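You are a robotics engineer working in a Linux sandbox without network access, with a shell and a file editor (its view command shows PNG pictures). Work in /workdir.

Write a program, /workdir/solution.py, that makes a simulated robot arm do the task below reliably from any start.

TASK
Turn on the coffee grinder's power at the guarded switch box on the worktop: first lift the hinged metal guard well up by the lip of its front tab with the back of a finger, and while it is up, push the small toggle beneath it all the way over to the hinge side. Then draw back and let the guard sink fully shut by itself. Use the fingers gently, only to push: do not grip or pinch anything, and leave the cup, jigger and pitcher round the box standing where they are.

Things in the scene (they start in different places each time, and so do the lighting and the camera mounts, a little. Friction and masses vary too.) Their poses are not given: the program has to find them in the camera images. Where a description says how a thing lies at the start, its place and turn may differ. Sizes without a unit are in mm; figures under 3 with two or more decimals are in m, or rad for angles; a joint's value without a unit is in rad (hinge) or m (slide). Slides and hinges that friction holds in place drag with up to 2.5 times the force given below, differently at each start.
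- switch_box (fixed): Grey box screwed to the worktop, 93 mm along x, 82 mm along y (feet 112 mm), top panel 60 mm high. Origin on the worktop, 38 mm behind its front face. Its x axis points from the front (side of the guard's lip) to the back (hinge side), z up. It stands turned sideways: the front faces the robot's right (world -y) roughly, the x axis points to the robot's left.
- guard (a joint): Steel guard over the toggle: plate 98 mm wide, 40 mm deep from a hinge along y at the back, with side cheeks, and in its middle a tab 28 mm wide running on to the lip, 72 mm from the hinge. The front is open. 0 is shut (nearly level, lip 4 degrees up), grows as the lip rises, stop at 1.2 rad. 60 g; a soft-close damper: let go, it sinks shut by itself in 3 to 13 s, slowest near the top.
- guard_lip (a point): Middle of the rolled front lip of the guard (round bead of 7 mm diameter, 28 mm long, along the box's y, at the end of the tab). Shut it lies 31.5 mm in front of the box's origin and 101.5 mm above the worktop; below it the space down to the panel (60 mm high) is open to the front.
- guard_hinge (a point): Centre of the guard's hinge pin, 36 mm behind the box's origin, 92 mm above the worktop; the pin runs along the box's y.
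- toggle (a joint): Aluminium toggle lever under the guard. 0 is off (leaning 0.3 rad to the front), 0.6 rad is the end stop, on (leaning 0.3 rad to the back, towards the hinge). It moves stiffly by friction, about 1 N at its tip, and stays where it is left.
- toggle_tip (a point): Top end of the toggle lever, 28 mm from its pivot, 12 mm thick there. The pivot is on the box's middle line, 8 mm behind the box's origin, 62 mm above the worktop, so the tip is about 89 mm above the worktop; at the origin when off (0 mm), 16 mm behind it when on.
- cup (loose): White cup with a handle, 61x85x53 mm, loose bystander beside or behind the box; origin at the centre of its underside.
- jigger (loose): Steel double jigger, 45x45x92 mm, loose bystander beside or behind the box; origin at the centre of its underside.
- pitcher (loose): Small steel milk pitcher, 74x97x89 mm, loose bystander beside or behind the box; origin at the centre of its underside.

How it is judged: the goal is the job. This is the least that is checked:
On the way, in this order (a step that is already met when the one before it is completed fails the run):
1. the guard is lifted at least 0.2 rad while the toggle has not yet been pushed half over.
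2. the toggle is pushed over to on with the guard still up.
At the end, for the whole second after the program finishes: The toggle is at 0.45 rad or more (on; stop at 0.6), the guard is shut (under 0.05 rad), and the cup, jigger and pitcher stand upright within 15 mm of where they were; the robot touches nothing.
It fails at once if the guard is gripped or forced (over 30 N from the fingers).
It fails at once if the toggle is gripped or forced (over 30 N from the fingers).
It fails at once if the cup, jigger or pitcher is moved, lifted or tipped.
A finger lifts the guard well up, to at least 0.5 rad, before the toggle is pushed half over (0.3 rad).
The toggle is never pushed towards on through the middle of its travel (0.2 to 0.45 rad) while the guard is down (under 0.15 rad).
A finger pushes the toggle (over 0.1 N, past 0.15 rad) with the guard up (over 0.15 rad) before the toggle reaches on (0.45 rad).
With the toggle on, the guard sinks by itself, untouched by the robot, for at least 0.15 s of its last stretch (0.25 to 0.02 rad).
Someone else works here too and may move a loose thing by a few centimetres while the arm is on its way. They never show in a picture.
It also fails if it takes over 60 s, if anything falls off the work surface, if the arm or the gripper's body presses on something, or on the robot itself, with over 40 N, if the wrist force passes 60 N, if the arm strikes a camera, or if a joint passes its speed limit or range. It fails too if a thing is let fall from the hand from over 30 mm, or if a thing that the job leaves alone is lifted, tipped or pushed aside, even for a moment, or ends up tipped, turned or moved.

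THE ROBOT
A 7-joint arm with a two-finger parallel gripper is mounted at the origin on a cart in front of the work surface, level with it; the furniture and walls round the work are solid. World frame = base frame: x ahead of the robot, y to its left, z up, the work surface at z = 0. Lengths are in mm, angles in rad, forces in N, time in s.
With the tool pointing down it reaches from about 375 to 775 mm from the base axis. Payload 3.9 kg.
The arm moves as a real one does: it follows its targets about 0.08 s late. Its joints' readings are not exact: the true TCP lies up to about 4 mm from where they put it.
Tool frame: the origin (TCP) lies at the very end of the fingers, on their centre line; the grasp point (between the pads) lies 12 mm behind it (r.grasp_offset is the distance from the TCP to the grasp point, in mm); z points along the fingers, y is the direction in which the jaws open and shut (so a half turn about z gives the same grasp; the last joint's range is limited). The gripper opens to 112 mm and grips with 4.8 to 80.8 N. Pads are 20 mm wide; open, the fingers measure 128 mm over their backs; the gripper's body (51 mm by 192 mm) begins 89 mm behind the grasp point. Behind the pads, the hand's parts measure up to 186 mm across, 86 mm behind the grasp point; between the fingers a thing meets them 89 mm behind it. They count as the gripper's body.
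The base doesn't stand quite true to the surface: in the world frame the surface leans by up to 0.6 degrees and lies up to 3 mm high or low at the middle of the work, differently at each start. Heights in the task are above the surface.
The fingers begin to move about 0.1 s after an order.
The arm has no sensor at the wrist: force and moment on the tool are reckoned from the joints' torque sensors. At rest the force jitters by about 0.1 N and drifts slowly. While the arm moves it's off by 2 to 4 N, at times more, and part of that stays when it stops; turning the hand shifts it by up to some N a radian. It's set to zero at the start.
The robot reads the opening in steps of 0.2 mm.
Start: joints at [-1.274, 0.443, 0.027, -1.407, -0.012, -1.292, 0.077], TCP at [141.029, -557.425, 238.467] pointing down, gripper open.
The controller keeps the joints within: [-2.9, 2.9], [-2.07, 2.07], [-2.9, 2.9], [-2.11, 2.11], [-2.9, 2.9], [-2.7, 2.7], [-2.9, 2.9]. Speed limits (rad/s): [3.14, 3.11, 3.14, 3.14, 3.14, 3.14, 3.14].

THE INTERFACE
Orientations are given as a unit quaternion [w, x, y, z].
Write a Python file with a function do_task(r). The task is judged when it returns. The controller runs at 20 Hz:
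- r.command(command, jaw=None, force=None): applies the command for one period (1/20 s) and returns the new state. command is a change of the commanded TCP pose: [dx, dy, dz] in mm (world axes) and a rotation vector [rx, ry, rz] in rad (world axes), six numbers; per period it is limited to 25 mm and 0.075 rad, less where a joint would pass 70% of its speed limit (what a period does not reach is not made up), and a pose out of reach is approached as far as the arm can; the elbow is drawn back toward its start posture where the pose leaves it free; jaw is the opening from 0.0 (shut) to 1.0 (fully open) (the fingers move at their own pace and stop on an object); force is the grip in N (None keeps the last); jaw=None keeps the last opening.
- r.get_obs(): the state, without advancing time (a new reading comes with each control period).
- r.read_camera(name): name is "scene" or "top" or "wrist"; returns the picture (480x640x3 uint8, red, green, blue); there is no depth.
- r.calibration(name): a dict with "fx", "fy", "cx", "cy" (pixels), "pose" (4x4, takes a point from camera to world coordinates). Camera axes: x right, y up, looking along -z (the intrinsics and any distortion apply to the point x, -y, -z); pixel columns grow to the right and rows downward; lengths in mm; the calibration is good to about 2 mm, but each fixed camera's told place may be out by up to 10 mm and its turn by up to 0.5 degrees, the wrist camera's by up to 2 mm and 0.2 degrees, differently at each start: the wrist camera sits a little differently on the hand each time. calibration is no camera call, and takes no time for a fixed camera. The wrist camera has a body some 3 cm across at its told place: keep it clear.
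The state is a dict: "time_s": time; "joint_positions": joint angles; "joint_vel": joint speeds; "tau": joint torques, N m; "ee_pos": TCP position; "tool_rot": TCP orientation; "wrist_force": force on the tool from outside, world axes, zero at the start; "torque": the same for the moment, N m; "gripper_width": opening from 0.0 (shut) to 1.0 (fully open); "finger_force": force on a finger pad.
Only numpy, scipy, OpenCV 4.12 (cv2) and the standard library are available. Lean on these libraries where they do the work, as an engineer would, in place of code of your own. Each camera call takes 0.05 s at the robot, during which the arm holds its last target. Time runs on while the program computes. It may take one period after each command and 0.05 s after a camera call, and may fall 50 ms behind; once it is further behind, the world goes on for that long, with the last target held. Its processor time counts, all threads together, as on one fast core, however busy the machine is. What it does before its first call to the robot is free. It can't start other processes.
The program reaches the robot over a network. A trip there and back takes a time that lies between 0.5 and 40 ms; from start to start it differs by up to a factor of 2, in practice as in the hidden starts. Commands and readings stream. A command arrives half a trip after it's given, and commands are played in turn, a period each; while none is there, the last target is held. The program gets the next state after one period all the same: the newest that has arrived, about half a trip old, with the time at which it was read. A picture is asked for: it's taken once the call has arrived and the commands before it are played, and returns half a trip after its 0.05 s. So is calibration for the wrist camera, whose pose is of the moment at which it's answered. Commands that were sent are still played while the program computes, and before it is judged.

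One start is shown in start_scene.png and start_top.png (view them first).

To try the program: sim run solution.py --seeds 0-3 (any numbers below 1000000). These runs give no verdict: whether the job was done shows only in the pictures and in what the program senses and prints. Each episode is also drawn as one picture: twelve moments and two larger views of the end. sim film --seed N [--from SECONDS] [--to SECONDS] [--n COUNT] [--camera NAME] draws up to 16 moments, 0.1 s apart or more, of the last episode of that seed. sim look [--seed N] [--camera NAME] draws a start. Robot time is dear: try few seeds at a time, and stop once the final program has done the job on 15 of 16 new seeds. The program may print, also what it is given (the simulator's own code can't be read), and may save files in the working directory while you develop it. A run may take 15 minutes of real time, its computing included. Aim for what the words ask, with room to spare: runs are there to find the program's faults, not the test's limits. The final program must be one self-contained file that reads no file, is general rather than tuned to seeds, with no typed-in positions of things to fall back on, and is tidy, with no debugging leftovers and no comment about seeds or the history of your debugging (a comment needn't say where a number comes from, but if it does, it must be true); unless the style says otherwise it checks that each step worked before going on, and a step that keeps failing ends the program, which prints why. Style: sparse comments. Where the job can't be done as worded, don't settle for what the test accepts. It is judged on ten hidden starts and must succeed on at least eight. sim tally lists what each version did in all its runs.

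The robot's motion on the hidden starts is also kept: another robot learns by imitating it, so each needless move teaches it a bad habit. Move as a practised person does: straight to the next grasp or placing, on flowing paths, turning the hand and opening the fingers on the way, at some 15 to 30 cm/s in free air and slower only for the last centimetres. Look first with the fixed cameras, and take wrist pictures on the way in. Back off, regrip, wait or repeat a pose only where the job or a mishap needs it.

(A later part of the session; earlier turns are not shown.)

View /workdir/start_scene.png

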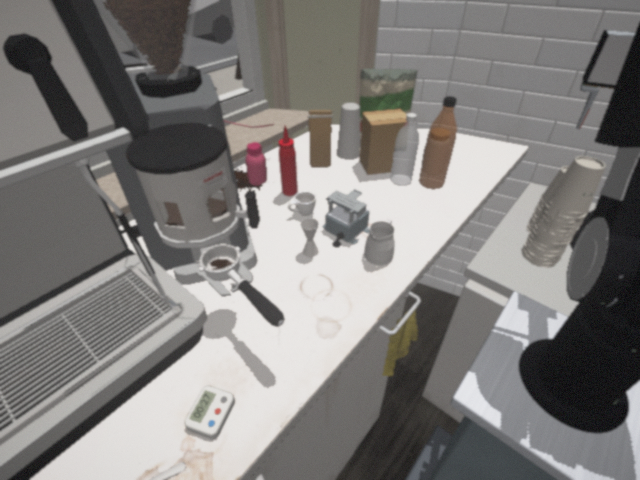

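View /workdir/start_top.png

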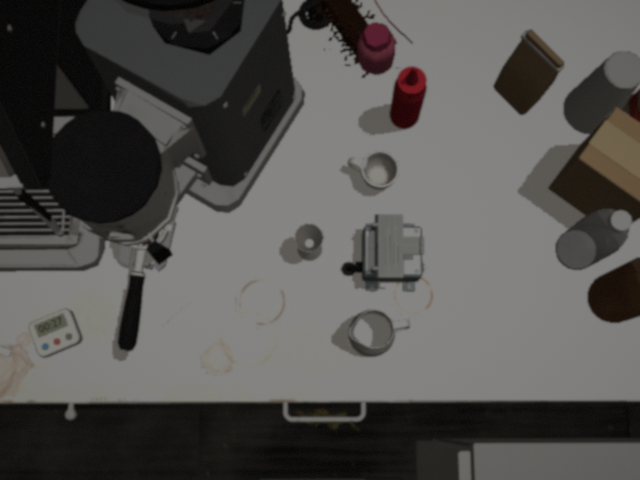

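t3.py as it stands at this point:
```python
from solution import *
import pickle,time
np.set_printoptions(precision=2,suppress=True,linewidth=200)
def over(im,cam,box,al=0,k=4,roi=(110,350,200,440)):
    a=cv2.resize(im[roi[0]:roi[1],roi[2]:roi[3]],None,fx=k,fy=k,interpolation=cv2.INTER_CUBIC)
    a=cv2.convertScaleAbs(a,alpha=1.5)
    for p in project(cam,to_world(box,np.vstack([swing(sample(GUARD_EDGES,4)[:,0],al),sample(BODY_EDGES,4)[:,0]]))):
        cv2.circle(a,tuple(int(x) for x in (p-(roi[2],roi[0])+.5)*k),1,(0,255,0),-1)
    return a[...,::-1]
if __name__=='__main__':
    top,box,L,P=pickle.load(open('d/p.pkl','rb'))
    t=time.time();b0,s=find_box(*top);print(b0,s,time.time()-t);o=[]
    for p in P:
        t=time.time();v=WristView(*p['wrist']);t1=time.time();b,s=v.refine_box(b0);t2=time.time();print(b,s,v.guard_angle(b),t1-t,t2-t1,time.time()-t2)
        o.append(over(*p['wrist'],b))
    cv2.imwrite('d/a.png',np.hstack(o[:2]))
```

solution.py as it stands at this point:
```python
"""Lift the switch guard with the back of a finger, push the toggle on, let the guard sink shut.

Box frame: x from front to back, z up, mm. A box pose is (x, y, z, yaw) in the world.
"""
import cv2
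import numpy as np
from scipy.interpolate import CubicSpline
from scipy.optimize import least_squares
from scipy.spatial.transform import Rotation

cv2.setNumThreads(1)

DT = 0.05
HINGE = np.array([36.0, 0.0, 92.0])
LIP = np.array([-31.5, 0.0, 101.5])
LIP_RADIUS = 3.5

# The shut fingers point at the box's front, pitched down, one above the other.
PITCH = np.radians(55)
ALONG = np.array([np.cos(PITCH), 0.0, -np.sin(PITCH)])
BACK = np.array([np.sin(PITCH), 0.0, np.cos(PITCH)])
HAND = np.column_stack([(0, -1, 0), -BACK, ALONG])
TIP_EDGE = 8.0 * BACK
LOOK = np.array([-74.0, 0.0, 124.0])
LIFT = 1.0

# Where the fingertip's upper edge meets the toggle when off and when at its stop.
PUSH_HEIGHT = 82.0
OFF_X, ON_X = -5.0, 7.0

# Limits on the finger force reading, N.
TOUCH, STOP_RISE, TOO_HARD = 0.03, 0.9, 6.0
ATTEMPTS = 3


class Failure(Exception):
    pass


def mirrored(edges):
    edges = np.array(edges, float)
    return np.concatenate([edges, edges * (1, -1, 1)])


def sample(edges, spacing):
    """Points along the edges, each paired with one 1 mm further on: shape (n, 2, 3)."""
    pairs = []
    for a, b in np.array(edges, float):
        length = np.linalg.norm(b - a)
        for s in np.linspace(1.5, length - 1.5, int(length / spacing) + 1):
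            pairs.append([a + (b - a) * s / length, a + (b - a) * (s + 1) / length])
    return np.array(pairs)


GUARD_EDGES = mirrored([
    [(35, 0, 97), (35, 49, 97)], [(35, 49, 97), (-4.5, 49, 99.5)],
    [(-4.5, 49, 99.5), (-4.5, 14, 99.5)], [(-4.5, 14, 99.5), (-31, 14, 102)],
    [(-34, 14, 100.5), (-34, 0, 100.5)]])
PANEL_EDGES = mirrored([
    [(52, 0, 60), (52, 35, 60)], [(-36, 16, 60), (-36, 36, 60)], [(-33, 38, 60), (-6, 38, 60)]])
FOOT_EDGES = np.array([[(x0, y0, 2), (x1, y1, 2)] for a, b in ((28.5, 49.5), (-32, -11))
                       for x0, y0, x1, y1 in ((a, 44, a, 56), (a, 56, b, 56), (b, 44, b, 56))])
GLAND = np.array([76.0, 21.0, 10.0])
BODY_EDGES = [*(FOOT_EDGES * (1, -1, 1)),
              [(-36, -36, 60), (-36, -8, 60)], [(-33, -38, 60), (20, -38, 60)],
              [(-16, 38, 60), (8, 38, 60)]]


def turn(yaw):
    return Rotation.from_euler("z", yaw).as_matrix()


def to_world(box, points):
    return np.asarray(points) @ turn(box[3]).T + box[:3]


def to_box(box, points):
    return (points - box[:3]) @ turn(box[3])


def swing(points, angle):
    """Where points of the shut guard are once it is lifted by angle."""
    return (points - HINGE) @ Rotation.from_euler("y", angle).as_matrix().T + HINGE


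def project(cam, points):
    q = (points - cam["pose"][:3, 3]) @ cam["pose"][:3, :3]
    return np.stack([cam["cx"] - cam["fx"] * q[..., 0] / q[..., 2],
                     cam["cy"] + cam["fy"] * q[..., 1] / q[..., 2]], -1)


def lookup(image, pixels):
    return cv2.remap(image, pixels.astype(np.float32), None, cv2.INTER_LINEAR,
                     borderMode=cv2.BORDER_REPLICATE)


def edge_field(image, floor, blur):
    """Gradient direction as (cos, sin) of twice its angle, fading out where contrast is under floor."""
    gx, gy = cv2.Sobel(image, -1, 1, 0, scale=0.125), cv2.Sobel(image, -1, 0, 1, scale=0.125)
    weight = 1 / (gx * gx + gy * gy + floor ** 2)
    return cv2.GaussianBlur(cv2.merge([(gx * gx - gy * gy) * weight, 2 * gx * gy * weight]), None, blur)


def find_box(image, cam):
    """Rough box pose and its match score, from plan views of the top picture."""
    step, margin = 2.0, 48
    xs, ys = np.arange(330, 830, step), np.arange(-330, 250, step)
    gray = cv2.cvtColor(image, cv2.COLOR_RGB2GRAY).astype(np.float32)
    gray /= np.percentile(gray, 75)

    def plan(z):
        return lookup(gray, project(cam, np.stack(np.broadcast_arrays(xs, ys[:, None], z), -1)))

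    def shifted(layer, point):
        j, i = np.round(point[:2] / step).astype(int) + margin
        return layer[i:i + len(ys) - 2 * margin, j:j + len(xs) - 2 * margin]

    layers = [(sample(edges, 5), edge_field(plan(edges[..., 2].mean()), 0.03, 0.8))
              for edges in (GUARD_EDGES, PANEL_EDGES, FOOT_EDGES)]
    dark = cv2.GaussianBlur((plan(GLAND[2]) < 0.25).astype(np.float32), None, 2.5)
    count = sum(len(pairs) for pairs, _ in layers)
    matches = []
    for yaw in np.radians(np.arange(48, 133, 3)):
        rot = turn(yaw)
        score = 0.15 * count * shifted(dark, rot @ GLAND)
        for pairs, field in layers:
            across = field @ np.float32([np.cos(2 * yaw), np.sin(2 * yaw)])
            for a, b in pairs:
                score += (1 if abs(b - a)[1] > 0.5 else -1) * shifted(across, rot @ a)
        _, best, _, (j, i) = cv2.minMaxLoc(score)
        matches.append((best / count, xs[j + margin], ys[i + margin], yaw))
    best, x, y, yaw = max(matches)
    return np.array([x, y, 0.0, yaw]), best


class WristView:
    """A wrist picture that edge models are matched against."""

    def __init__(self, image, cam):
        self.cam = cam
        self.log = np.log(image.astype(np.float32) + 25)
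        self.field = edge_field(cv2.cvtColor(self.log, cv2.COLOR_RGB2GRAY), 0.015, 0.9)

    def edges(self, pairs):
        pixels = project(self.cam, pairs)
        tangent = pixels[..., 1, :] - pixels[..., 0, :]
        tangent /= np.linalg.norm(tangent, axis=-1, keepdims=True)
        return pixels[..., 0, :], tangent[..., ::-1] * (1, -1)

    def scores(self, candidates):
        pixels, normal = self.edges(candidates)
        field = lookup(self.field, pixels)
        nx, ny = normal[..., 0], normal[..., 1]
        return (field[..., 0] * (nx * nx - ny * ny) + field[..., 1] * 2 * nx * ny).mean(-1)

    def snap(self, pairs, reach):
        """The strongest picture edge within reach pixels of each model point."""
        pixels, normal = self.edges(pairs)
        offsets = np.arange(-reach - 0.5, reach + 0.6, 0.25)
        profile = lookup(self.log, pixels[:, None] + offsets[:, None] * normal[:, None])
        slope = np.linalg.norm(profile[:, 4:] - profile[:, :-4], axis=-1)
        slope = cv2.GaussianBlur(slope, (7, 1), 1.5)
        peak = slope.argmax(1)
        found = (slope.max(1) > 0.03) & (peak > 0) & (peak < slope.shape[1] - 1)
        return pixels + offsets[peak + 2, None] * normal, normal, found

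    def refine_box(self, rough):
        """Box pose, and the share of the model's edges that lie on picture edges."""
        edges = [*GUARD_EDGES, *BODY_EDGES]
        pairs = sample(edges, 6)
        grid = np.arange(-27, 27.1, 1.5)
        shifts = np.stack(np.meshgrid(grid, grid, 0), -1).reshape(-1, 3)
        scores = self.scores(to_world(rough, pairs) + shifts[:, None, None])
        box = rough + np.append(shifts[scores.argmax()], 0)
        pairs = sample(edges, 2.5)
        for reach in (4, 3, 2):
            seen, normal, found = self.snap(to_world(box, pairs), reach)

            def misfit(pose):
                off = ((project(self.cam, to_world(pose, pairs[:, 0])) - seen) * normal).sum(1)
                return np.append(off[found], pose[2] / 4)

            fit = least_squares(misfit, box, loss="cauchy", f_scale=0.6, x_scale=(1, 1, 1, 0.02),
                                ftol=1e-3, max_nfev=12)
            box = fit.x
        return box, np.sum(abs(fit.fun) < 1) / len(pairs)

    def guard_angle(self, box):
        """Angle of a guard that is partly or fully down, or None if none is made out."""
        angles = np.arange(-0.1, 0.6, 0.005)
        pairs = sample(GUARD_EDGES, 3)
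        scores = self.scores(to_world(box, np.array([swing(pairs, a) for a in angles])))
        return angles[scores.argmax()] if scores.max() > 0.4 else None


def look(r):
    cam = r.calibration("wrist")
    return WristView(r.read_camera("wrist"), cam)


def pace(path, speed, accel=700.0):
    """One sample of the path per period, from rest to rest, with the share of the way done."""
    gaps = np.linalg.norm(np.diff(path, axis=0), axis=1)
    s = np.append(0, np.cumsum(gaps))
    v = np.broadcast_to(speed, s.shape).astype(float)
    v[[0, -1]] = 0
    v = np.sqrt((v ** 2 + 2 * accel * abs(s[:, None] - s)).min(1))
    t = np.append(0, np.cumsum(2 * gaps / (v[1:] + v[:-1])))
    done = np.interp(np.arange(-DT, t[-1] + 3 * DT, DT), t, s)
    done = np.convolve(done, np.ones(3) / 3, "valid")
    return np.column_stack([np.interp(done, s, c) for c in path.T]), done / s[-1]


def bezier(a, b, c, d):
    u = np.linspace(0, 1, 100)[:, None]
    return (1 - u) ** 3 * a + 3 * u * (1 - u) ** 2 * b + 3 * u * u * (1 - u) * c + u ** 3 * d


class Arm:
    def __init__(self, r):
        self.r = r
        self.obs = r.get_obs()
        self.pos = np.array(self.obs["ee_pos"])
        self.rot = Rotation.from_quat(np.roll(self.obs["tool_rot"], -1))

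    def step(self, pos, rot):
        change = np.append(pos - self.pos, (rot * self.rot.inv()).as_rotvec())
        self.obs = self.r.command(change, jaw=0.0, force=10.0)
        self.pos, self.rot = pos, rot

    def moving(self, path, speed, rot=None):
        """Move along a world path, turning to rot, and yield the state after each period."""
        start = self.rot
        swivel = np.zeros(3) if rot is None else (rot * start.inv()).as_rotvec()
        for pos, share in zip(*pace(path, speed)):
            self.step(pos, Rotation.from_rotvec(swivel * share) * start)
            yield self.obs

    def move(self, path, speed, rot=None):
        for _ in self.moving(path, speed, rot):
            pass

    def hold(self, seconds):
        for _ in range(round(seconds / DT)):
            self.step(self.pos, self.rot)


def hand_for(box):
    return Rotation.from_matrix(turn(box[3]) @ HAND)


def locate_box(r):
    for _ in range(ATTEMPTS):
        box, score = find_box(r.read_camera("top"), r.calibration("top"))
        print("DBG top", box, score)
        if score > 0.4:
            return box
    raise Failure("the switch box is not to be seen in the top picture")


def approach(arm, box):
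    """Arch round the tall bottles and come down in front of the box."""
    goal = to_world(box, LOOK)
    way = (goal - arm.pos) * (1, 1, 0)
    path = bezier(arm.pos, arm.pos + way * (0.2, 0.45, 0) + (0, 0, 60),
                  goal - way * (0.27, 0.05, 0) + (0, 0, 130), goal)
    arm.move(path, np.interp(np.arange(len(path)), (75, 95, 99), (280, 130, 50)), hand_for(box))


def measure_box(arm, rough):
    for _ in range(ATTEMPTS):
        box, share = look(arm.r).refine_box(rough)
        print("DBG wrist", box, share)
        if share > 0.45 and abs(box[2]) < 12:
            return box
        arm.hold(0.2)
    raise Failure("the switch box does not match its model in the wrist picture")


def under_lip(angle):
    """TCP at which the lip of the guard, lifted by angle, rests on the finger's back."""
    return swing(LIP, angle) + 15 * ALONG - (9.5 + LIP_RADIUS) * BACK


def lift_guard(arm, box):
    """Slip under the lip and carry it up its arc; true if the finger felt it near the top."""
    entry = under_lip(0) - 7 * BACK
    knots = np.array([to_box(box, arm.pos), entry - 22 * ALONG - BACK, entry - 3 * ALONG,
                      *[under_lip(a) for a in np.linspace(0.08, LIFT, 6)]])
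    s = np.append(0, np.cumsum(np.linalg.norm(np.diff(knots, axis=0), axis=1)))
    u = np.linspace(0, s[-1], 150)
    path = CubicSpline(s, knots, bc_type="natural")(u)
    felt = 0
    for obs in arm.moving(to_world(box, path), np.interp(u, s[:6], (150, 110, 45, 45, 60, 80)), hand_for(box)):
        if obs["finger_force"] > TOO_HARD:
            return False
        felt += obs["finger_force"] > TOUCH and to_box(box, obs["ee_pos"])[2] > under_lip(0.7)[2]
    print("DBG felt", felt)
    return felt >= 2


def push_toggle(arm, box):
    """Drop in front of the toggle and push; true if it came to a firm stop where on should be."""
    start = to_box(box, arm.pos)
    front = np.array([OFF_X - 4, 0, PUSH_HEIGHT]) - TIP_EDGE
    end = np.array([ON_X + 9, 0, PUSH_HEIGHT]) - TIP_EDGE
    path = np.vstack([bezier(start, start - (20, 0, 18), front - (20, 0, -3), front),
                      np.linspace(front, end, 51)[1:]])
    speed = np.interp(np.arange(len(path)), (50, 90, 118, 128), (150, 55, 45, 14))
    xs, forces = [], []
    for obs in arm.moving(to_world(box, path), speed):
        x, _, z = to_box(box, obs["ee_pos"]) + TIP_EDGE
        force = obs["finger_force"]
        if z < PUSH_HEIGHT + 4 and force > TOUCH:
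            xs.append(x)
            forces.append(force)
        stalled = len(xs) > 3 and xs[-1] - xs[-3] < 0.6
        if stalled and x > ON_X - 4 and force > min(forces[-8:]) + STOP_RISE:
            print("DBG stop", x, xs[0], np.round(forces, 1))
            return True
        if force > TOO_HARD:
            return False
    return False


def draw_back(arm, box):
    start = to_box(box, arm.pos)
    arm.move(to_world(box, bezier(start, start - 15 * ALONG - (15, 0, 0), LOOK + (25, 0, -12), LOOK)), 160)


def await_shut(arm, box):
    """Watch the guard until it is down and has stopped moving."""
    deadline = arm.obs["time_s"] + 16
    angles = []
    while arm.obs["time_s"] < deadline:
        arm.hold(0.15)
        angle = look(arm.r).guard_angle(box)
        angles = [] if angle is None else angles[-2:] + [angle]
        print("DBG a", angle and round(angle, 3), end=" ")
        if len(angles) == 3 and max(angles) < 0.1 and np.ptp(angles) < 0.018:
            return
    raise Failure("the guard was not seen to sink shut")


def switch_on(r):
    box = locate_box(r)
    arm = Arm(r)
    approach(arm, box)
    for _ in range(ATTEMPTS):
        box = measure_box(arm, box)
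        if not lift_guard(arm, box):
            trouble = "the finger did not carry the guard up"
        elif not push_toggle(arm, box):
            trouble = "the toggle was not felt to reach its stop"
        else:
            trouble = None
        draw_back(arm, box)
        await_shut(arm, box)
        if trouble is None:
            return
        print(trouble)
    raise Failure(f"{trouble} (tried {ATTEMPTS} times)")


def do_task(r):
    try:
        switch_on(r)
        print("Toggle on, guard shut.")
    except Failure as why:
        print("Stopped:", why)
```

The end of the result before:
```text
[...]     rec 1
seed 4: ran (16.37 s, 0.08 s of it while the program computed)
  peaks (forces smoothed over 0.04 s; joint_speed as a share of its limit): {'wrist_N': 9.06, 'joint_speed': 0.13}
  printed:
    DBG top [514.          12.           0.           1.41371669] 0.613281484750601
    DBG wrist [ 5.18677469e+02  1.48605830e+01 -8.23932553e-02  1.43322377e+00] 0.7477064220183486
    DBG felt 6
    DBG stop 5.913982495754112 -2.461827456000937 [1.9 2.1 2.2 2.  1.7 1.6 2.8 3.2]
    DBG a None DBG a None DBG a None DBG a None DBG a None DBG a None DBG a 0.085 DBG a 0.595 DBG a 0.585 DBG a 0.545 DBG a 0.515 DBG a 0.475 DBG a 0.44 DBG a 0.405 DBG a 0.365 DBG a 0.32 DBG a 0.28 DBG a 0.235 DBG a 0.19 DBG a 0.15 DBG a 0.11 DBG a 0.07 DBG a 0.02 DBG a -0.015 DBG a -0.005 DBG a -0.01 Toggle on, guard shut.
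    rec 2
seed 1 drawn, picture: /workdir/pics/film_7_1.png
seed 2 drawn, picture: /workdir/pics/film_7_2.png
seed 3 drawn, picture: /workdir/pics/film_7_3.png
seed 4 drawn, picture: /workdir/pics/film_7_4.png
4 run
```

```bash
cd /workdir; cat > t7.py <<'E'
from t3 import *
import sys
o=[]
for n in map(int,sys.argv[1:]):
    L,P=pickle.load(open('d/r_%d.pkl'%n,'rb'))
    b0,s=find_box(*P[0][1:3]);b,s=WristView(*P[1][1:3]).refine_box(b0)
    pairs=sample(GUARD_EDGES,3);an=np.arange(-.1,.1,.005)
    C=to_world(b,np.array([swing(pairs,a) for a in an]))
    print(n,np.array([WristView(p[1],p[2]).scores(C).max() for p in P[1:]]))
    row=[over(P[k][1],P[k][2],b,0,k=2,roi=(130,350,190,430)).copy() for k in (1,-1)]
    a=cv2.convertScaleAbs(cv2.resize(P[2][1][170:335,220:400],None,fx=8/3,fy=8/3,interpolation=cv2.INTER_CUBIC),alpha=1.7)[...,::-1].copy()
    for ang,c in((.3,(0,255,0)),(.15,(0,0,255))):
        p=project(P[2][2],to_world(b,[8+28*np.sin(ang),0,62+28*np.cos(ang)]));cv2.circle(a,tuple(int(x) for x in (p-(220,170)+.5)*8/3),2,c,-1)
    o.append(np.vstack([row[0],a,row[1]]))
cv2.imwrite('d/a.png',np.hstack(o))
E
python3 t7.py 3 4 1 2
```

View /workdir/d/a.png

View /workdir/pics/film_7_1.png

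```text
Traceback (most recent call last):
  File "/workdir/t7.py", line 9, in <module>
    print(n,np.array([WristView(p[1],p[2]).scores(C).max() for p in P[1:]]))
                      ~~~~~~~~~~~~~~~~~~~~~~~~~~~^^^
  File "/workdir/solution.py", line 151, in scores
    pixels, normal = self.edges(candidates)
                     ~~~~~~~~~~^^^^^^^^^^^^
  File "/workdir/solution.py", line 145, in edges
    pixels = project(self.cam, pairs)
  File "/workdir/solution.py", line 87, in project
    q = (points - cam["pose"][:3, 3]) @ cam["pose"][:3, :3]
                  ~~~^^^^^^^^
TypeError: 'NoneType' object is not subscriptable
```

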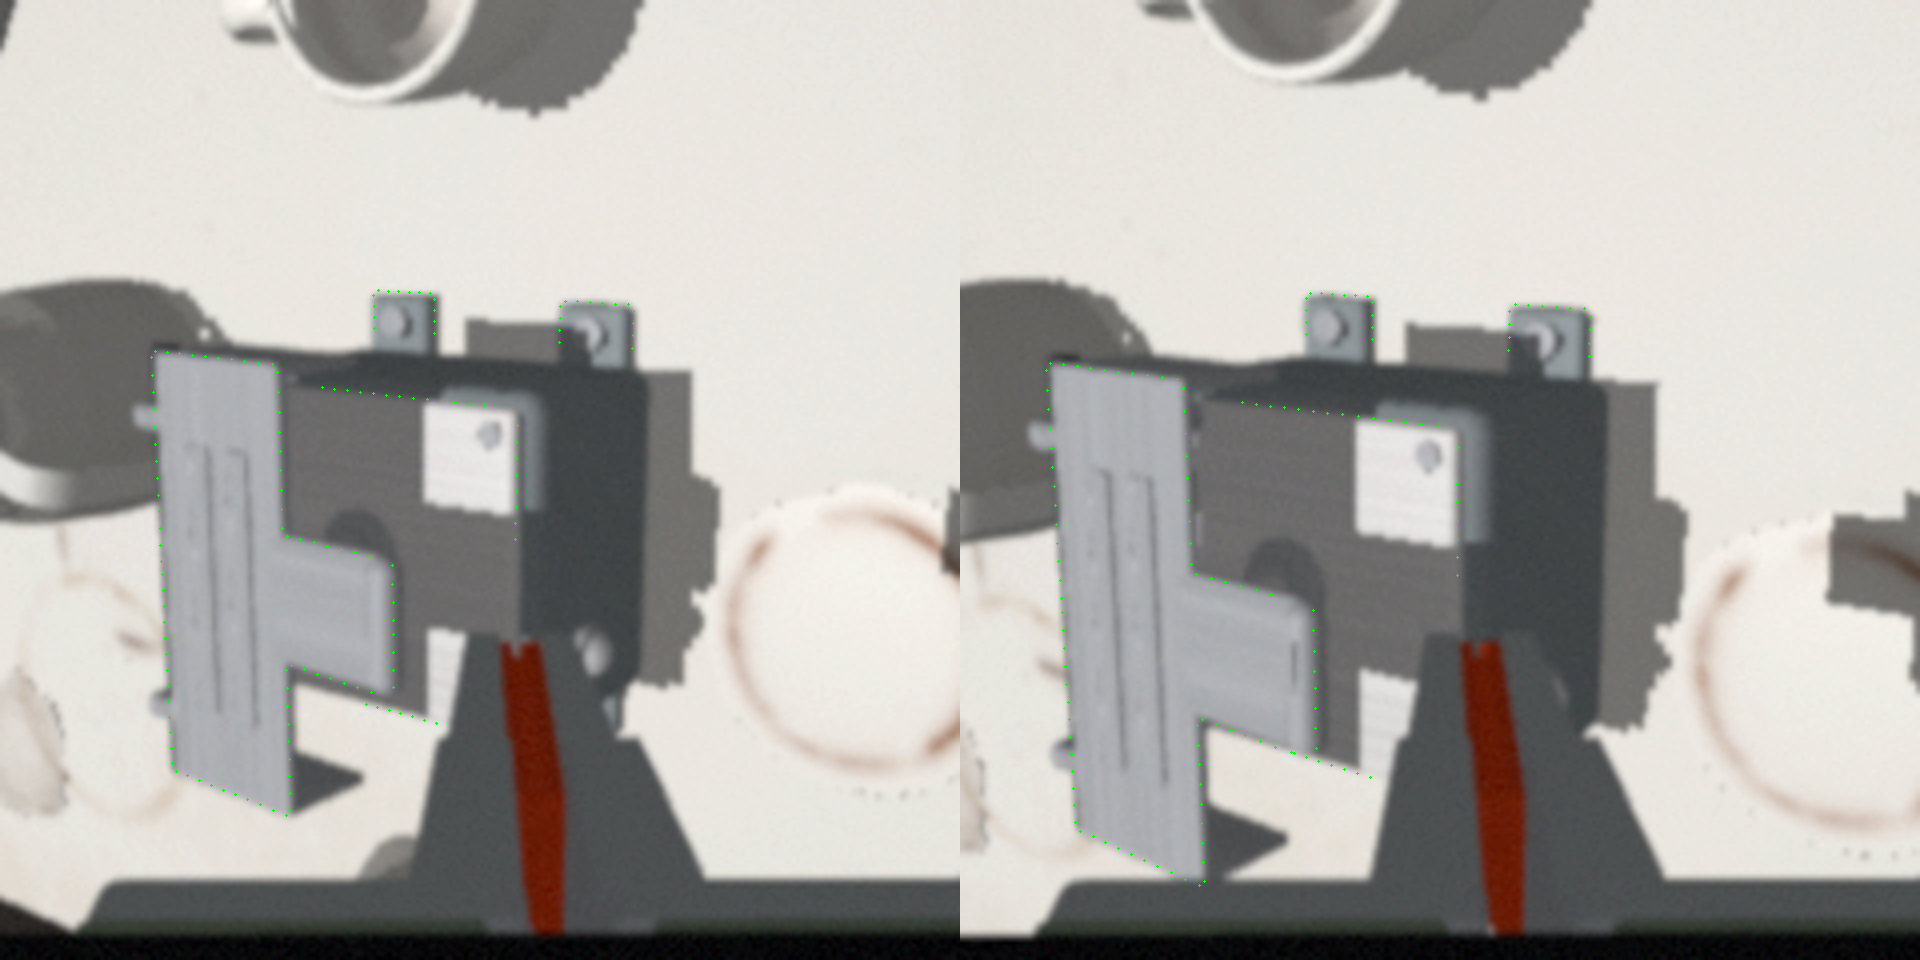

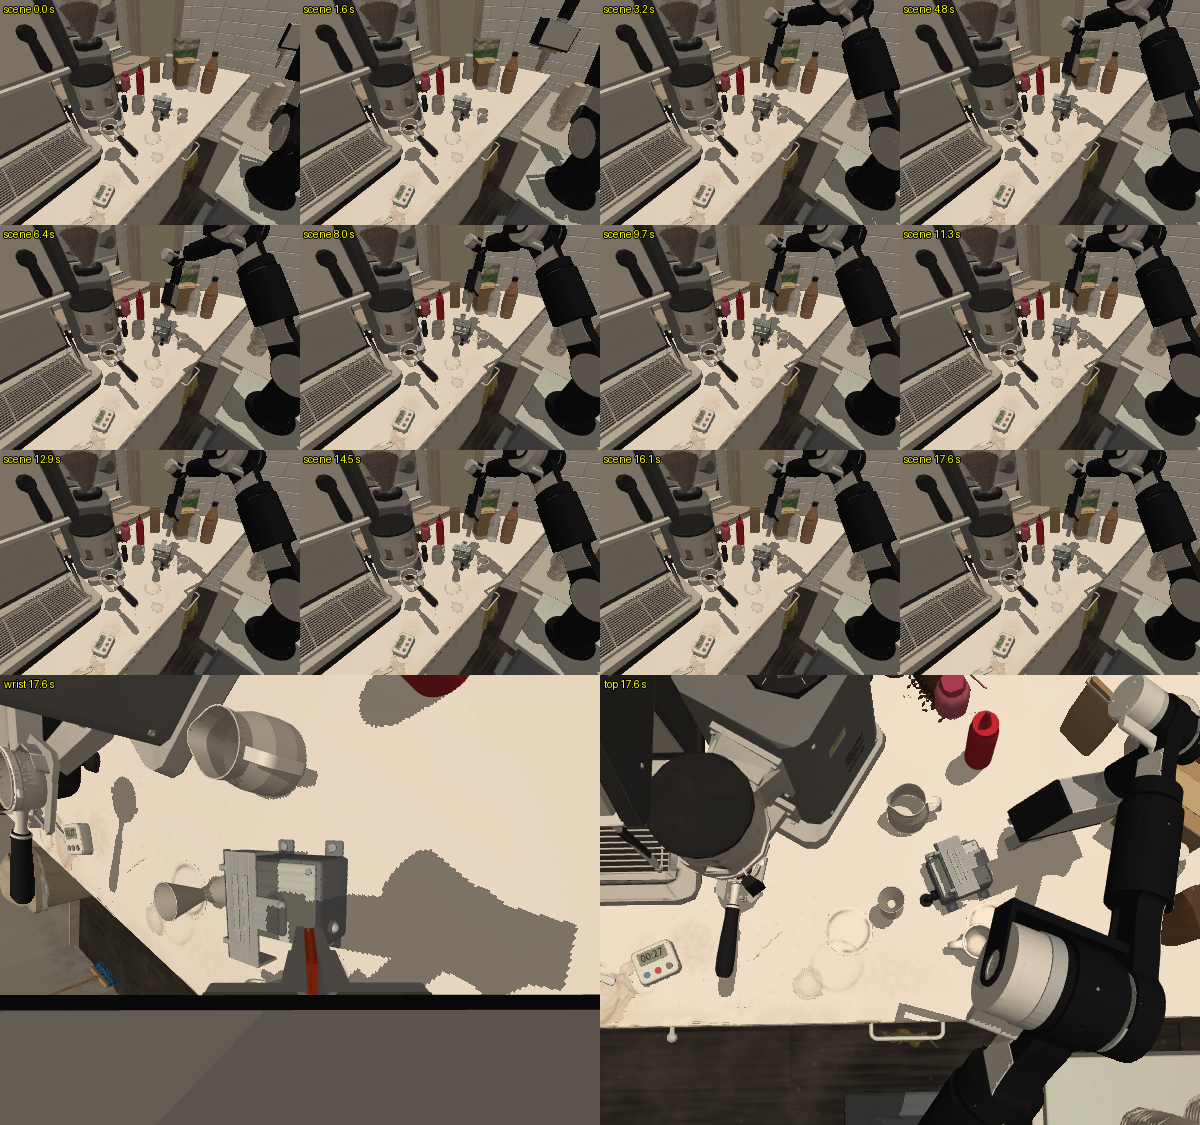

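```bash
cd /workdir; python3 - <<'E'
s=open('wrap.txt').read()
s=s.replace("s.pics.append([n,i,None,","s.pics.append([n,i,getattr(s,'c',None),").replace("s.pics[-1][2]=c; return c","s.c=c\n        if n=='top': s.pics[-1][2]=c\n        return c")
open('wrap.txt','w').write(s)
s=open('t7.py').read()
s=s.replace("    b0,s=find_box(*P[0][1:3]);b,s=WristView(*P[1][1:3]).refine_box(b0)\n","""    if n<5:
        for k in range(len(P)-1,0,-1):P[k][2]=P[k-1][2]
        b0=np.array({3:[590,-68,0,1.937],4:[616,-66,0,1.571],1:[538,-68,0,1.204],2:[514,12,0,1.414]}[n])
    else: b0,s=find_box(*P[0][1:3])
    b,s=WristView(*P[1][1:3]).refine_box(b0)
""")
open('t7.py','w').write(s)
E
python3 t7.py 3 4 1 2
```

View /workdir/d/a.png

```text
3 [0.62 0.25 0.26 0.27 0.27 0.26 0.25 0.24 0.23 0.31 0.4  0.39 0.31 0.28 0.32 0.27 0.28 0.27 0.28 0.3  0.28 0.28 0.25 0.27 0.25 0.4  0.59 0.62 0.63 0.63 0.64 0.64 0.64]
4 [0.71 0.22 0.19 0.2  0.29 0.4  0.41 0.37 0.29 0.32 0.3  0.32 0.33 0.33 0.31 0.26 0.26 0.32 0.57 0.71 0.73 0.74 0.73 0.72]
1 [0.73 0.33 0.37 0.46 0.43 0.34 0.34 0.36 0.37 0.39 0.37 0.34 0.33 0.41 0.7  0.75 0.75 0.75 0.75]
2 [0.73 0.14 0.14 0.18 0.18 0.26 0.38 0.5  0.51 0.35 0.42 0.4  0.42 0.41 0.43 0.44 0.43 0.39 0.36 0.35 0.48 0.64 0.67 0.68 0.69 0.7  0.69]
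```

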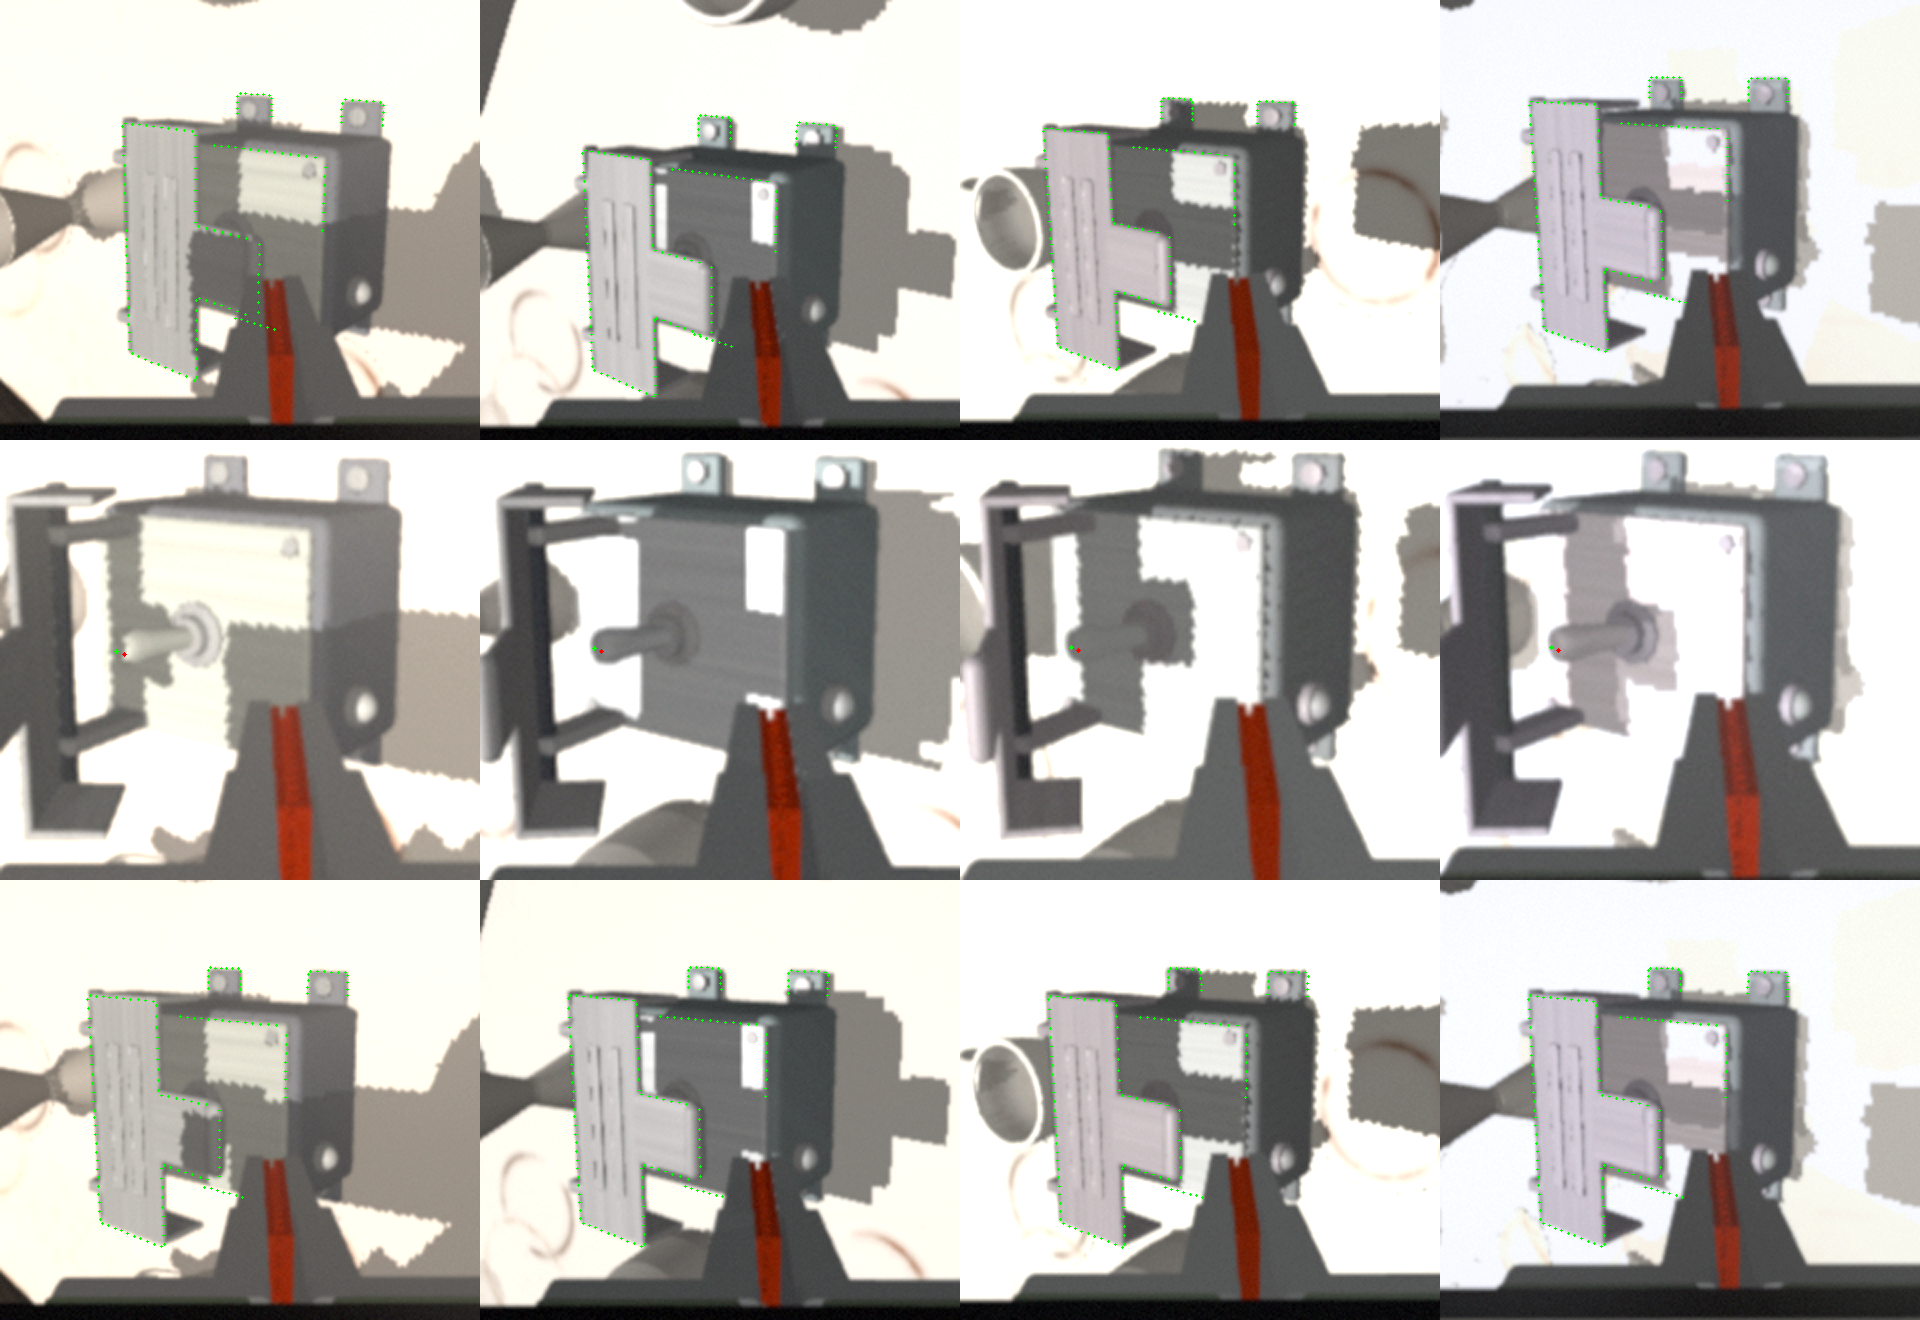

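```bash
cd /workdir; python3 - <<'E'
import re
s=open('solution.py').read()
def rep(a,b):
    global s
    assert s.count(a)==1,a
    s=s.replace(a,b)
rep('''"""Angle of a guard that is partly or fully down, or None if none is made out."""
        angles = np.arange(-0.1, 0.6, 0.005)''','''"""The guard's angle, or None where it is not made out (as when seen edge on)."""
        angles = np.append(np.arange(-0.1, 0.2, 0.005), np.arange(0.2, 1.2, 0.02))''')
rep("scores.max() > 0.4 else","scores.max() > 0.52 else")
rep("np.arange(-27, 27.1, 1.5)","np.arange(-30, 30.1, 1.5)")
rep('''        print("DBG top", box, score)
''','')
rep('''            print("DBG stop", x, xs[0], np.round(forces, 1))
''','''            print(f"Toggle at its stop at {obs['time_s']:.1f} s: fingertip at x = {x:.1f} mm, {force:.1f} N.")
''')
rep('''        print("DBG wrist", box, share)
        if share > 0.45 and abs(box[2]) < 12:
''','''        if share > 0.45 and abs(box[2]) < 12:
            print(f"Box at {box[:3].round()} mm, turned {box[3]:.2f} rad; {share:.0%} of its edges match.")
''')
s=re.sub(r'.*DBG.*\n','',s)
rep('''GUARD_EDGES = mirrored''','''# Edge models. The top camera sees the feet at +y, the wrist camera those at -y.
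GUARD_EDGES = mirrored''')
rep("        print(trouble)\n","        print(f\"Attempt failed: {trouble}.\")\n")
rep('''def look(r):
''','''def look(r):
    # The picture is of the start of the camera call, so the pose asked for just before fits it best.
''')
open('solution.py','w').write(s)
s=open('t7.py').read()
s=s.replace("    print(n,np.array([WristView(p[1],p[2]).scores(C).max() for p in P[1:]]))","    print(n,np.array([WristView(p[1],p[2]).guard_angle(b) for p in P[1:]],float))")
s=s.replace("P[2][","P[4][").replace("for ang,c in((.3,(0,255,0)),(.15,(0,0,255))):","for ang,c,l in((.3,(0,255,0),28),(.15,(0,0,255),28),(0,(255,255,0),0)):").replace("28*np.","l*np.")
open('t7.py','w').write(s)
E
python3 t7.py 3 4 1 2
cat solution.py wrap.txt > dev.py; cat >> dev.py <<'E'
_mb=measure_box; _n=[0]
def measure_box(arm,rough):
    b=_mb(arm,rough); _n[0]+=1
    if _n[0]==1: b=b+np.append(turn(b[3])@[-22,0,0],0)
    return b
E
sim run dev.py --seeds 5
```

View /workdir/d/a.png

```text
3 [-0.02   nan   nan   nan   nan   nan   nan   nan   nan  0.7   0.66  0.64  0.62  0.62  0.62   nan  0.5   0.44  0.4   0.38  0.34  0.3   0.26  0.22  0.19  0.15  0.11  0.07  0.04 -0.01 -0.03 -0.03 -0.02]
4 [0.01  nan  nan 0.74 0.7  0.66 0.64 0.6  0.56 0.52 0.48 0.46 0.4  0.36 0.32 0.28 0.24 0.2  0.15 0.11 0.06 0.02 0.02 0.01]
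1 [0.01 0.74 0.7  0.66 0.62 0.56 0.52 0.48 0.44 0.38 0.34 0.28 0.22 0.18 0.12 0.07 0.02 0.02 0.02]
2 [ 0.01   nan   nan   nan   nan  0.74  0.7   0.66  0.62  0.58  0.62  0.52  0.48  0.44  0.4   0.36  0.32  0.28  0.24  0.19  0.16  0.11  0.07  0.02 -0.01 -0.01 -0.01]
seed 5: ran (24.01 s, 0.12 s of it while the program computed)
  peaks (forces smoothed over 0.04 s; joint_speed as a share of its limit): {'wrist_N': 1.67, 'joint_speed': 0.15}
  printed:
    Box at [595.  -1.  -5.] mm, turned 1.64 rad; 83% of its edges match.
    Stopped: the guard was not seen to sink shut
    rec 5
seed 5 drawn, picture: /workdir/pics/film_8_5.png
1 run
```

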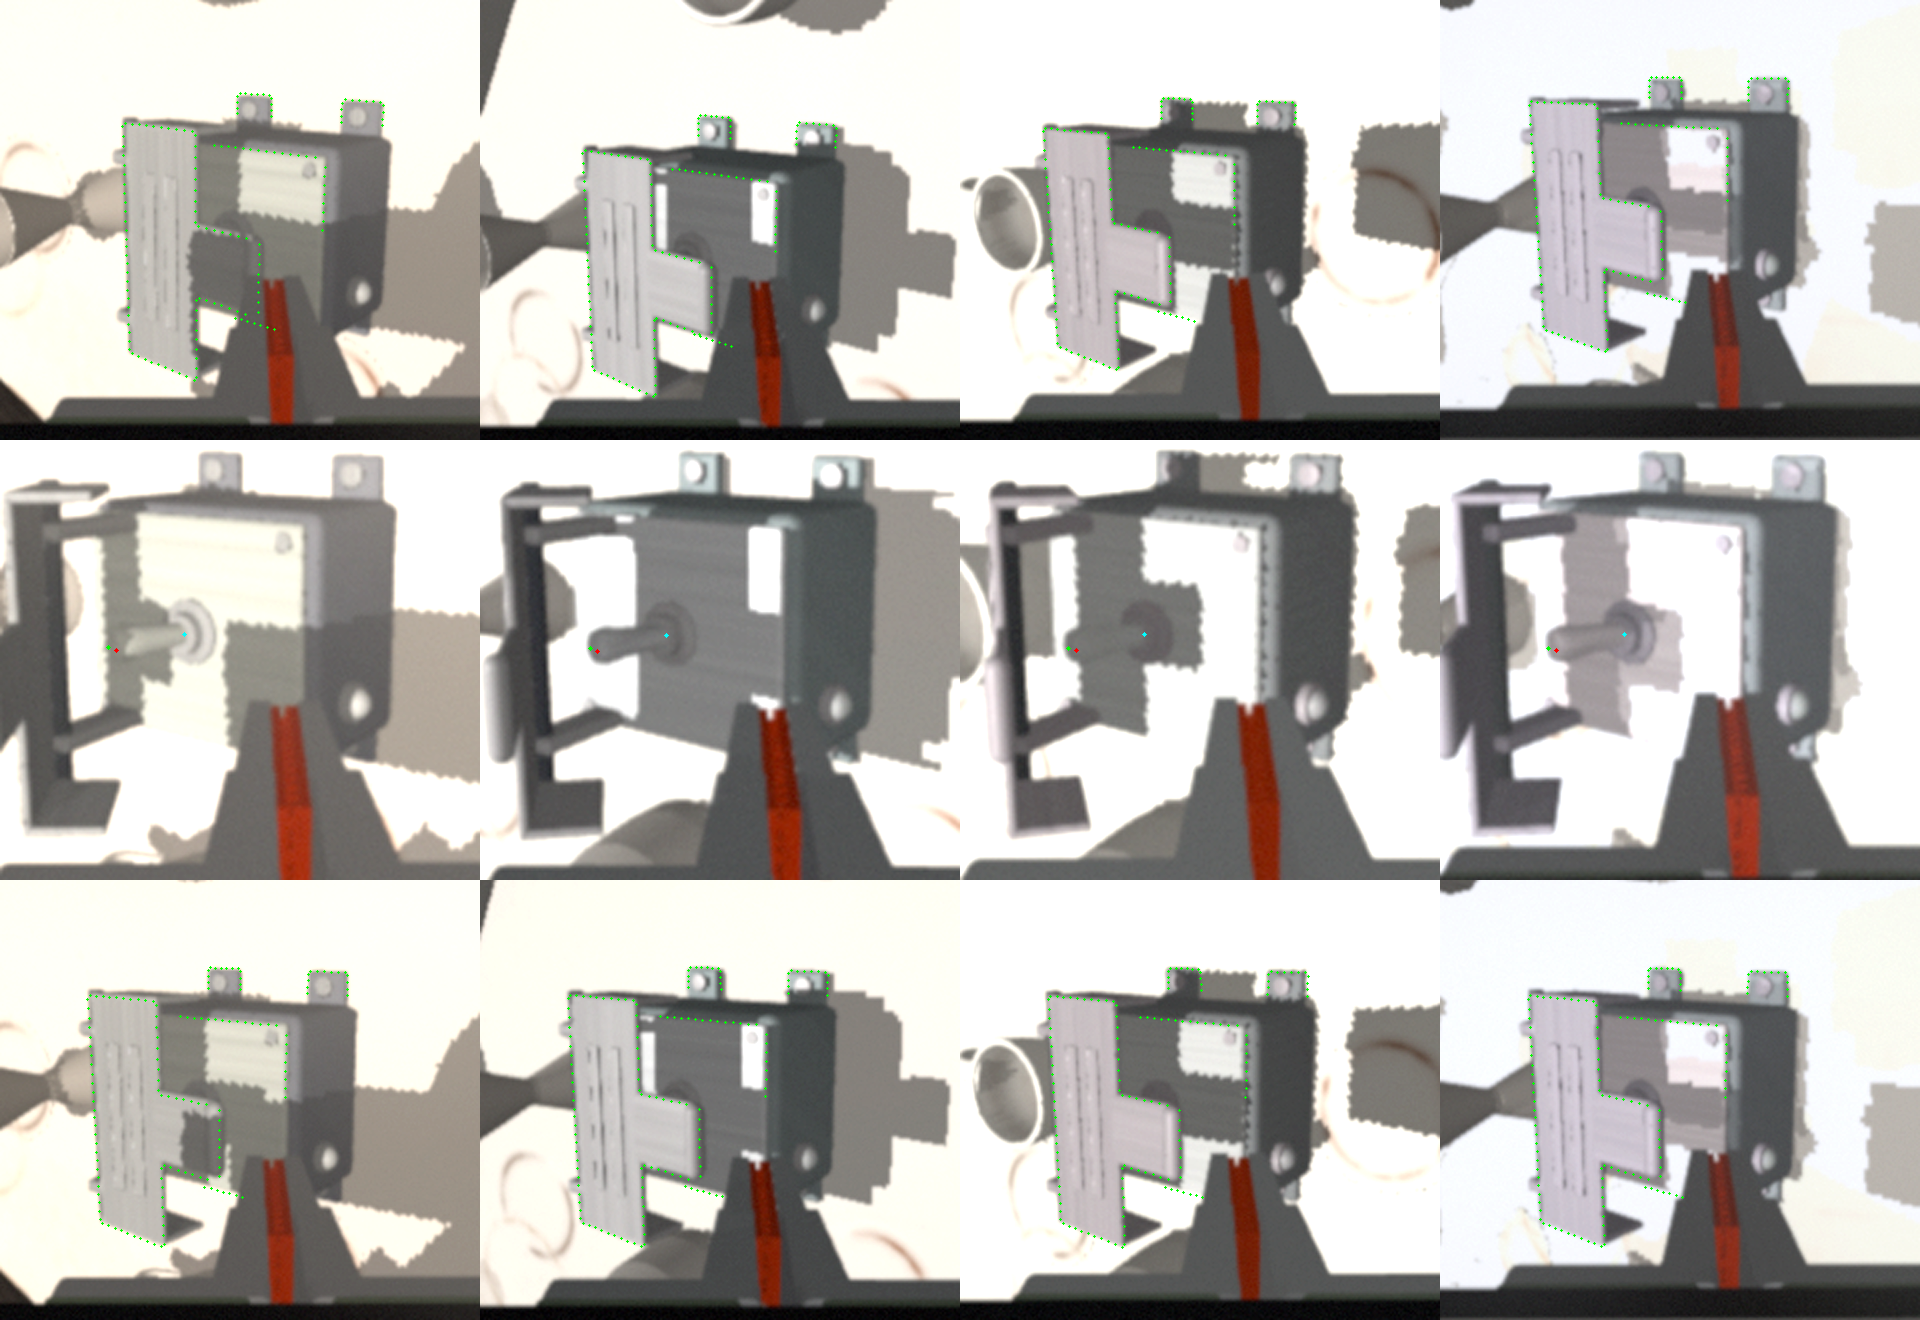

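```bash
cd /workdir; python3 - <<'E'
s=open('solution.py').read()
def rep(a,b):
    global s
    assert s.count(a)==1,a
    s=s.replace(a,b)
rep('''        angle = look(arm.r).guard_angle(box)
''','''        view = look(arm.r)
        refit, share = view.refine_box(box)
        angle = view.guard_angle(refit if share > 0.65 else box)
''')
open('solution.py','w').write(s)
E
cat > t8.py <<'E'
from t3 import *
for n in range(1,6):
    L,P=pickle.load(open('d/r_%d.pkl'%n,'rb'))
    if n<5:
        for k in range(len(P)-1,0,-1):P[k][2]=P[k-1][2]
        b0=np.array({3:[590,-68,0,1.937],4:[616,-66,0,1.571],1:[538,-68,0,1.204],2:[514,12,0,1.414]}[n])
    else: b0,s=find_box(*P[0][1:3]);P=P[:8]
    b,s=WristView(*P[1][1:3]).refine_box(b0)
    if n==5:b=b+np.append(turn(b[3])@[-22,0,0],0)
    o=[]
    for p in P[2:]:
        v=WristView(p[1],p[2]);f,s=v.refine_box(b);o.append((s,v.guard_angle(b),v.guard_angle(f if s>.65 else b)))
    print(np.array(o,float).T)
E
python3 t8.py
```

```text
[[0.59 0.5  0.57 0.41 0.55 0.56 0.53 0.54 0.58 0.58 0.6  0.6  0.61 0.64 0.72 0.84 0.84 0.84]
 [0.74 0.7  0.66 0.62 0.56 0.52 0.48 0.44 0.38 0.34 0.28 0.22 0.18 0.12 0.07 0.02 0.02 0.02]
 [0.74 0.7  0.66 0.62 0.56 0.52 0.48 0.44 0.38 0.34 0.28 0.22 0.18 0.12 0.04 0.01 0.01 0.01]]
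[[ 0.5   0.51  0.54  0.51  0.51  0.47  0.51  0.59  0.54  0.51  0.52  0.55  0.57  0.59  0.61  0.61  0.61  0.61  0.63  0.62  0.67  0.7   0.78  0.82  0.81  0.8 ]
 [  nan   nan   nan   nan  0.74  0.7   0.66  0.62  0.58  0.62  0.52  0.48  0.44  0.4   0.36  0.32  0.28  0.24  0.19  0.16  0.11  0.07  0.02 -0.01 -0.01 -0.01]
 [  nan   nan   nan   nan  0.74  0.7   0.66  0.62  0.58  0.62  0.52  0.48  0.44  0.4   0.36  0.32  0.28  0.24  0.19  0.16  0.11  0.06  0.02  0.01  0.01  0.  ]]
[[ 0.65  0.59  0.57  0.58  0.57  0.61  0.61  0.6   0.48  0.54  0.62  0.51  0.51  0.51  0.54  0.55  0.54  0.6   0.59  0.62  0.6   0.59  0.63  0.64  0.62  0.62  0.65  0.72  0.84  0.8   0.81  0.79]
 [  nan   nan   nan   nan   nan   nan   nan   nan  0.7   0.66  0.64  0.62  0.62  0.62   nan  0.5   0.44  0.4   0.38  0.34  0.3   0.26  0.22  0.19  0.15  0.11  0.07  0.04 -0.01 -0.03 -0.03 -0.02]
 [  nan   nan   nan   nan   nan   nan   nan   nan  0.7   0.66  0.64  0.62  0.62  0.62   nan  0.5   0.44  0.4   0.38  0.34  0.3   0.26  0.22  0.19  0.15  0.11  0.07  0.03  0.   -0.   -0.   -0.  ]]
[[0.55 0.54 0.54 0.48 0.5  0.46 0.53 0.5  0.51 0.5  0.52 0.5  0.54 0.52 0.5  0.49 0.49 0.5  0.54 0.73 0.72 0.71 0.72]
 [ nan  nan 0.74 0.7  0.66 0.64 0.6  0.56 0.52 0.48 0.46 0.4  0.36 0.32 0.28 0.24 0.2  0.15 0.11 0.06 0.02 0.02 0.01]
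 [ nan  nan 0.74 0.7  0.66 0.64 0.6  0.56 0.52 0.48 0.46 0.4  0.36 0.32 0.28 0.24 0.2  0.15 0.11 0.05 0.01 0.01 0.01]]
[[0.88 0.85 0.85 0.85 0.87 0.84]
 [ nan  nan  nan  nan  nan  nan]
 [0.01 0.02 0.01 0.02 0.02 0.02]]
```

```bash
cd /workdir; sed -i 's/share > 0.65 else/share > 0.7 else/; s/if share > 0.45 and/if share > 0.55 and/' solution.py
cat solution.py wrap.txt > dev.py; cat >> dev.py <<'E'
_mb=measure_box; _n=[0]
def measure_box(arm,rough):
    b=_mb(arm,rough); _n[0]+=1
    if _n[0]==1: b=b+np.append(turn(b[3])@[-22,0,0],0)
    return b
E
sim run dev.py --seeds 5; sim run solution.py --seeds 100-107
```

```text
seed 5: ran (17.99 s, 0.18 s of it while the program computed)
  peaks (forces smoothed over 0.04 s; joint_speed as a share of its limit): {'wrist_N': 12.11, 'joint_speed': 0.15}
  printed:
    Box at [595.  -1.  -5.] mm, turned 1.64 rad; 83% of its edges match.
    Attempt failed: the finger did not carry the guard up.
    Box at [595.  -1.  -5.] mm, turned 1.64 rad; 83% of its edges match.
    Toggle at its stop at 11.0 s: fingertip at x = 7.0 mm, 4.6 N.
    Toggle on, guard shut.
    rec 6
seed 5 drawn, picture: /workdir/pics/film_9_5.png
1 run
seed 100: ran (15.68 s, 0.07 s of it while the program computed)
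  peaks (forces smoothed over 0.04 s; joint_speed as a share of its limit): {'wrist_N': 8.68, 'joint_speed': 0.16}
  printed:
    Box at [537. -42.  -2.] mm, turned 1.89 rad; 76% of its edges match.
    Toggle at its stop at 6.9 s: fingertip at x = 6.8 mm, 3.4 N.
    Toggle on, guard shut.
seed 101: ran (13.97 s, 0.08 s of it while the program computed)
  peaks (forces smoothed over 0.04 s; joint_speed as a share of its limit): {'wrist_N': 14.14, 'joint_speed': 0.13}
  printed:
    Box at [549. -39.  -4.] mm, turned 1.20 rad; 83% of its edges match.
    Toggle at its stop at 6.8 s: fingertip at x = 8.7 mm, 5.5 N.
    Toggle on, guard shut.
seed 102: ran (19.91 s, 0.07 s of it while the program computed)
  peaks (forces smoothed over 0.04 s; joint_speed as a share of its limit): {'wrist_N': 20.8, 'joint_speed': 0.12}
  printed:
    Box at [573. -28.  -6.] mm, turned 1.03 rad; 69% of its edges match.
    Attempt failed: the toggle was not felt to reach its stop.
    Box at [573. -27.  -6.] mm, turned 1.03 rad; 74% of its edges match.
    Attempt failed: the finger did not carry the guard up.
    Box at [573. -27.  -6.] mm, turned 1.03 rad; 73% of its edges match.
    Attempt failed: the finger did not carry the guard up.
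    Stopped: the finger did not carry the guard up (tried 3 times)
seed 103: ran (13.92 s, 0.08 s of it while the program computed)
  peaks (forces smoothed over 0.04 s; joint_speed as a share of its limit): {'wrist_N': 9.69, 'joint_speed': 0.14}
  printed:
    Box at [538. -72.  -5.] mm, turned 1.50 rad; 82% of its edges match.
    Toggle at its stop at 6.8 s: fingertip at x = 8.3 mm, 3.5 N.
    Toggle on, guard shut.
seed 104: ran (13.77 s, 0.07 s of it while the program computed)
  peaks (forces smoothed over 0.04 s; joint_speed as a share of its limit): {'wrist_N': 15.13, 'joint_speed': 0.14}
  printed:
    Box at [587. -19.  -3.] mm, turned 1.38 rad; 83% of its edges match.
    Toggle at its stop at 7.1 s: fingertip at x = 7.1 mm, 5.3 N.
    Toggle on, guard shut.
seed 105: ran (15.66 s, 0.08 s of it while the program computed)
  peaks (forces smoothed over 0.04 s; joint_speed as a share of its limit): {'wrist_N': 12.88, 'joint_speed': 0.15}
  printed:
    Box at [508.  50.   0.] mm, turned 1.83 rad; 77% of its edges match.
    Toggle at its stop at 7.2 s: fingertip at x = 7.6 mm, 4.6 N.
    Toggle on, guard shut.
seed 106: ran (14.74 s, 0.08 s of it while the program computed)
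  peaks (forces smoothed over 0.04 s; joint_speed as a share of its limit): {'wrist_N': 8.28, 'joint_speed': 0.16}
  printed:
    Box at [ 526. -102.   -2.] mm, turned 1.84 rad; 75% of its edges match.
    Toggle at its stop at 6.7 s: fingertip at x = 6.7 mm, 3.2 N.
    Toggle on, guard shut.
seed 107: ran (16.37 s, 0.07 s of it while the program computed)
  peaks (forces smoothed over 0.04 s; joint_speed as a share of its limit): {'wrist_N': 8.91, 'joint_speed': 0.14}
  printed:
    Box at [560. -82.  -3.] mm, turned 1.49 rad; 84% of its edges match.
    Toggle at its stop at 6.7 s: fingertip at x = 7.2 mm, 3.4 N.
    Toggle on, guard shut.
seed 100 drawn, picture: /workdir/pics/film_17_100.png
seed 101 drawn, picture: /workdir/pics/film_17_101.png
seed 102 drawn, picture: /workdir/pics/film_17_102.png
seed 103 drawn, picture: /workdir/pics/film_17_103.png
seed 104 drawn, picture: /workdir/pics/film_17_104.png
seed 105 drawn, picture: /workdir/pics/film_17_105.png
seed 106 drawn, picture: /workdir/pics/film_17_106.png
seed 107 drawn, picture: /workdir/pics/film_17_107.png
8 run
```

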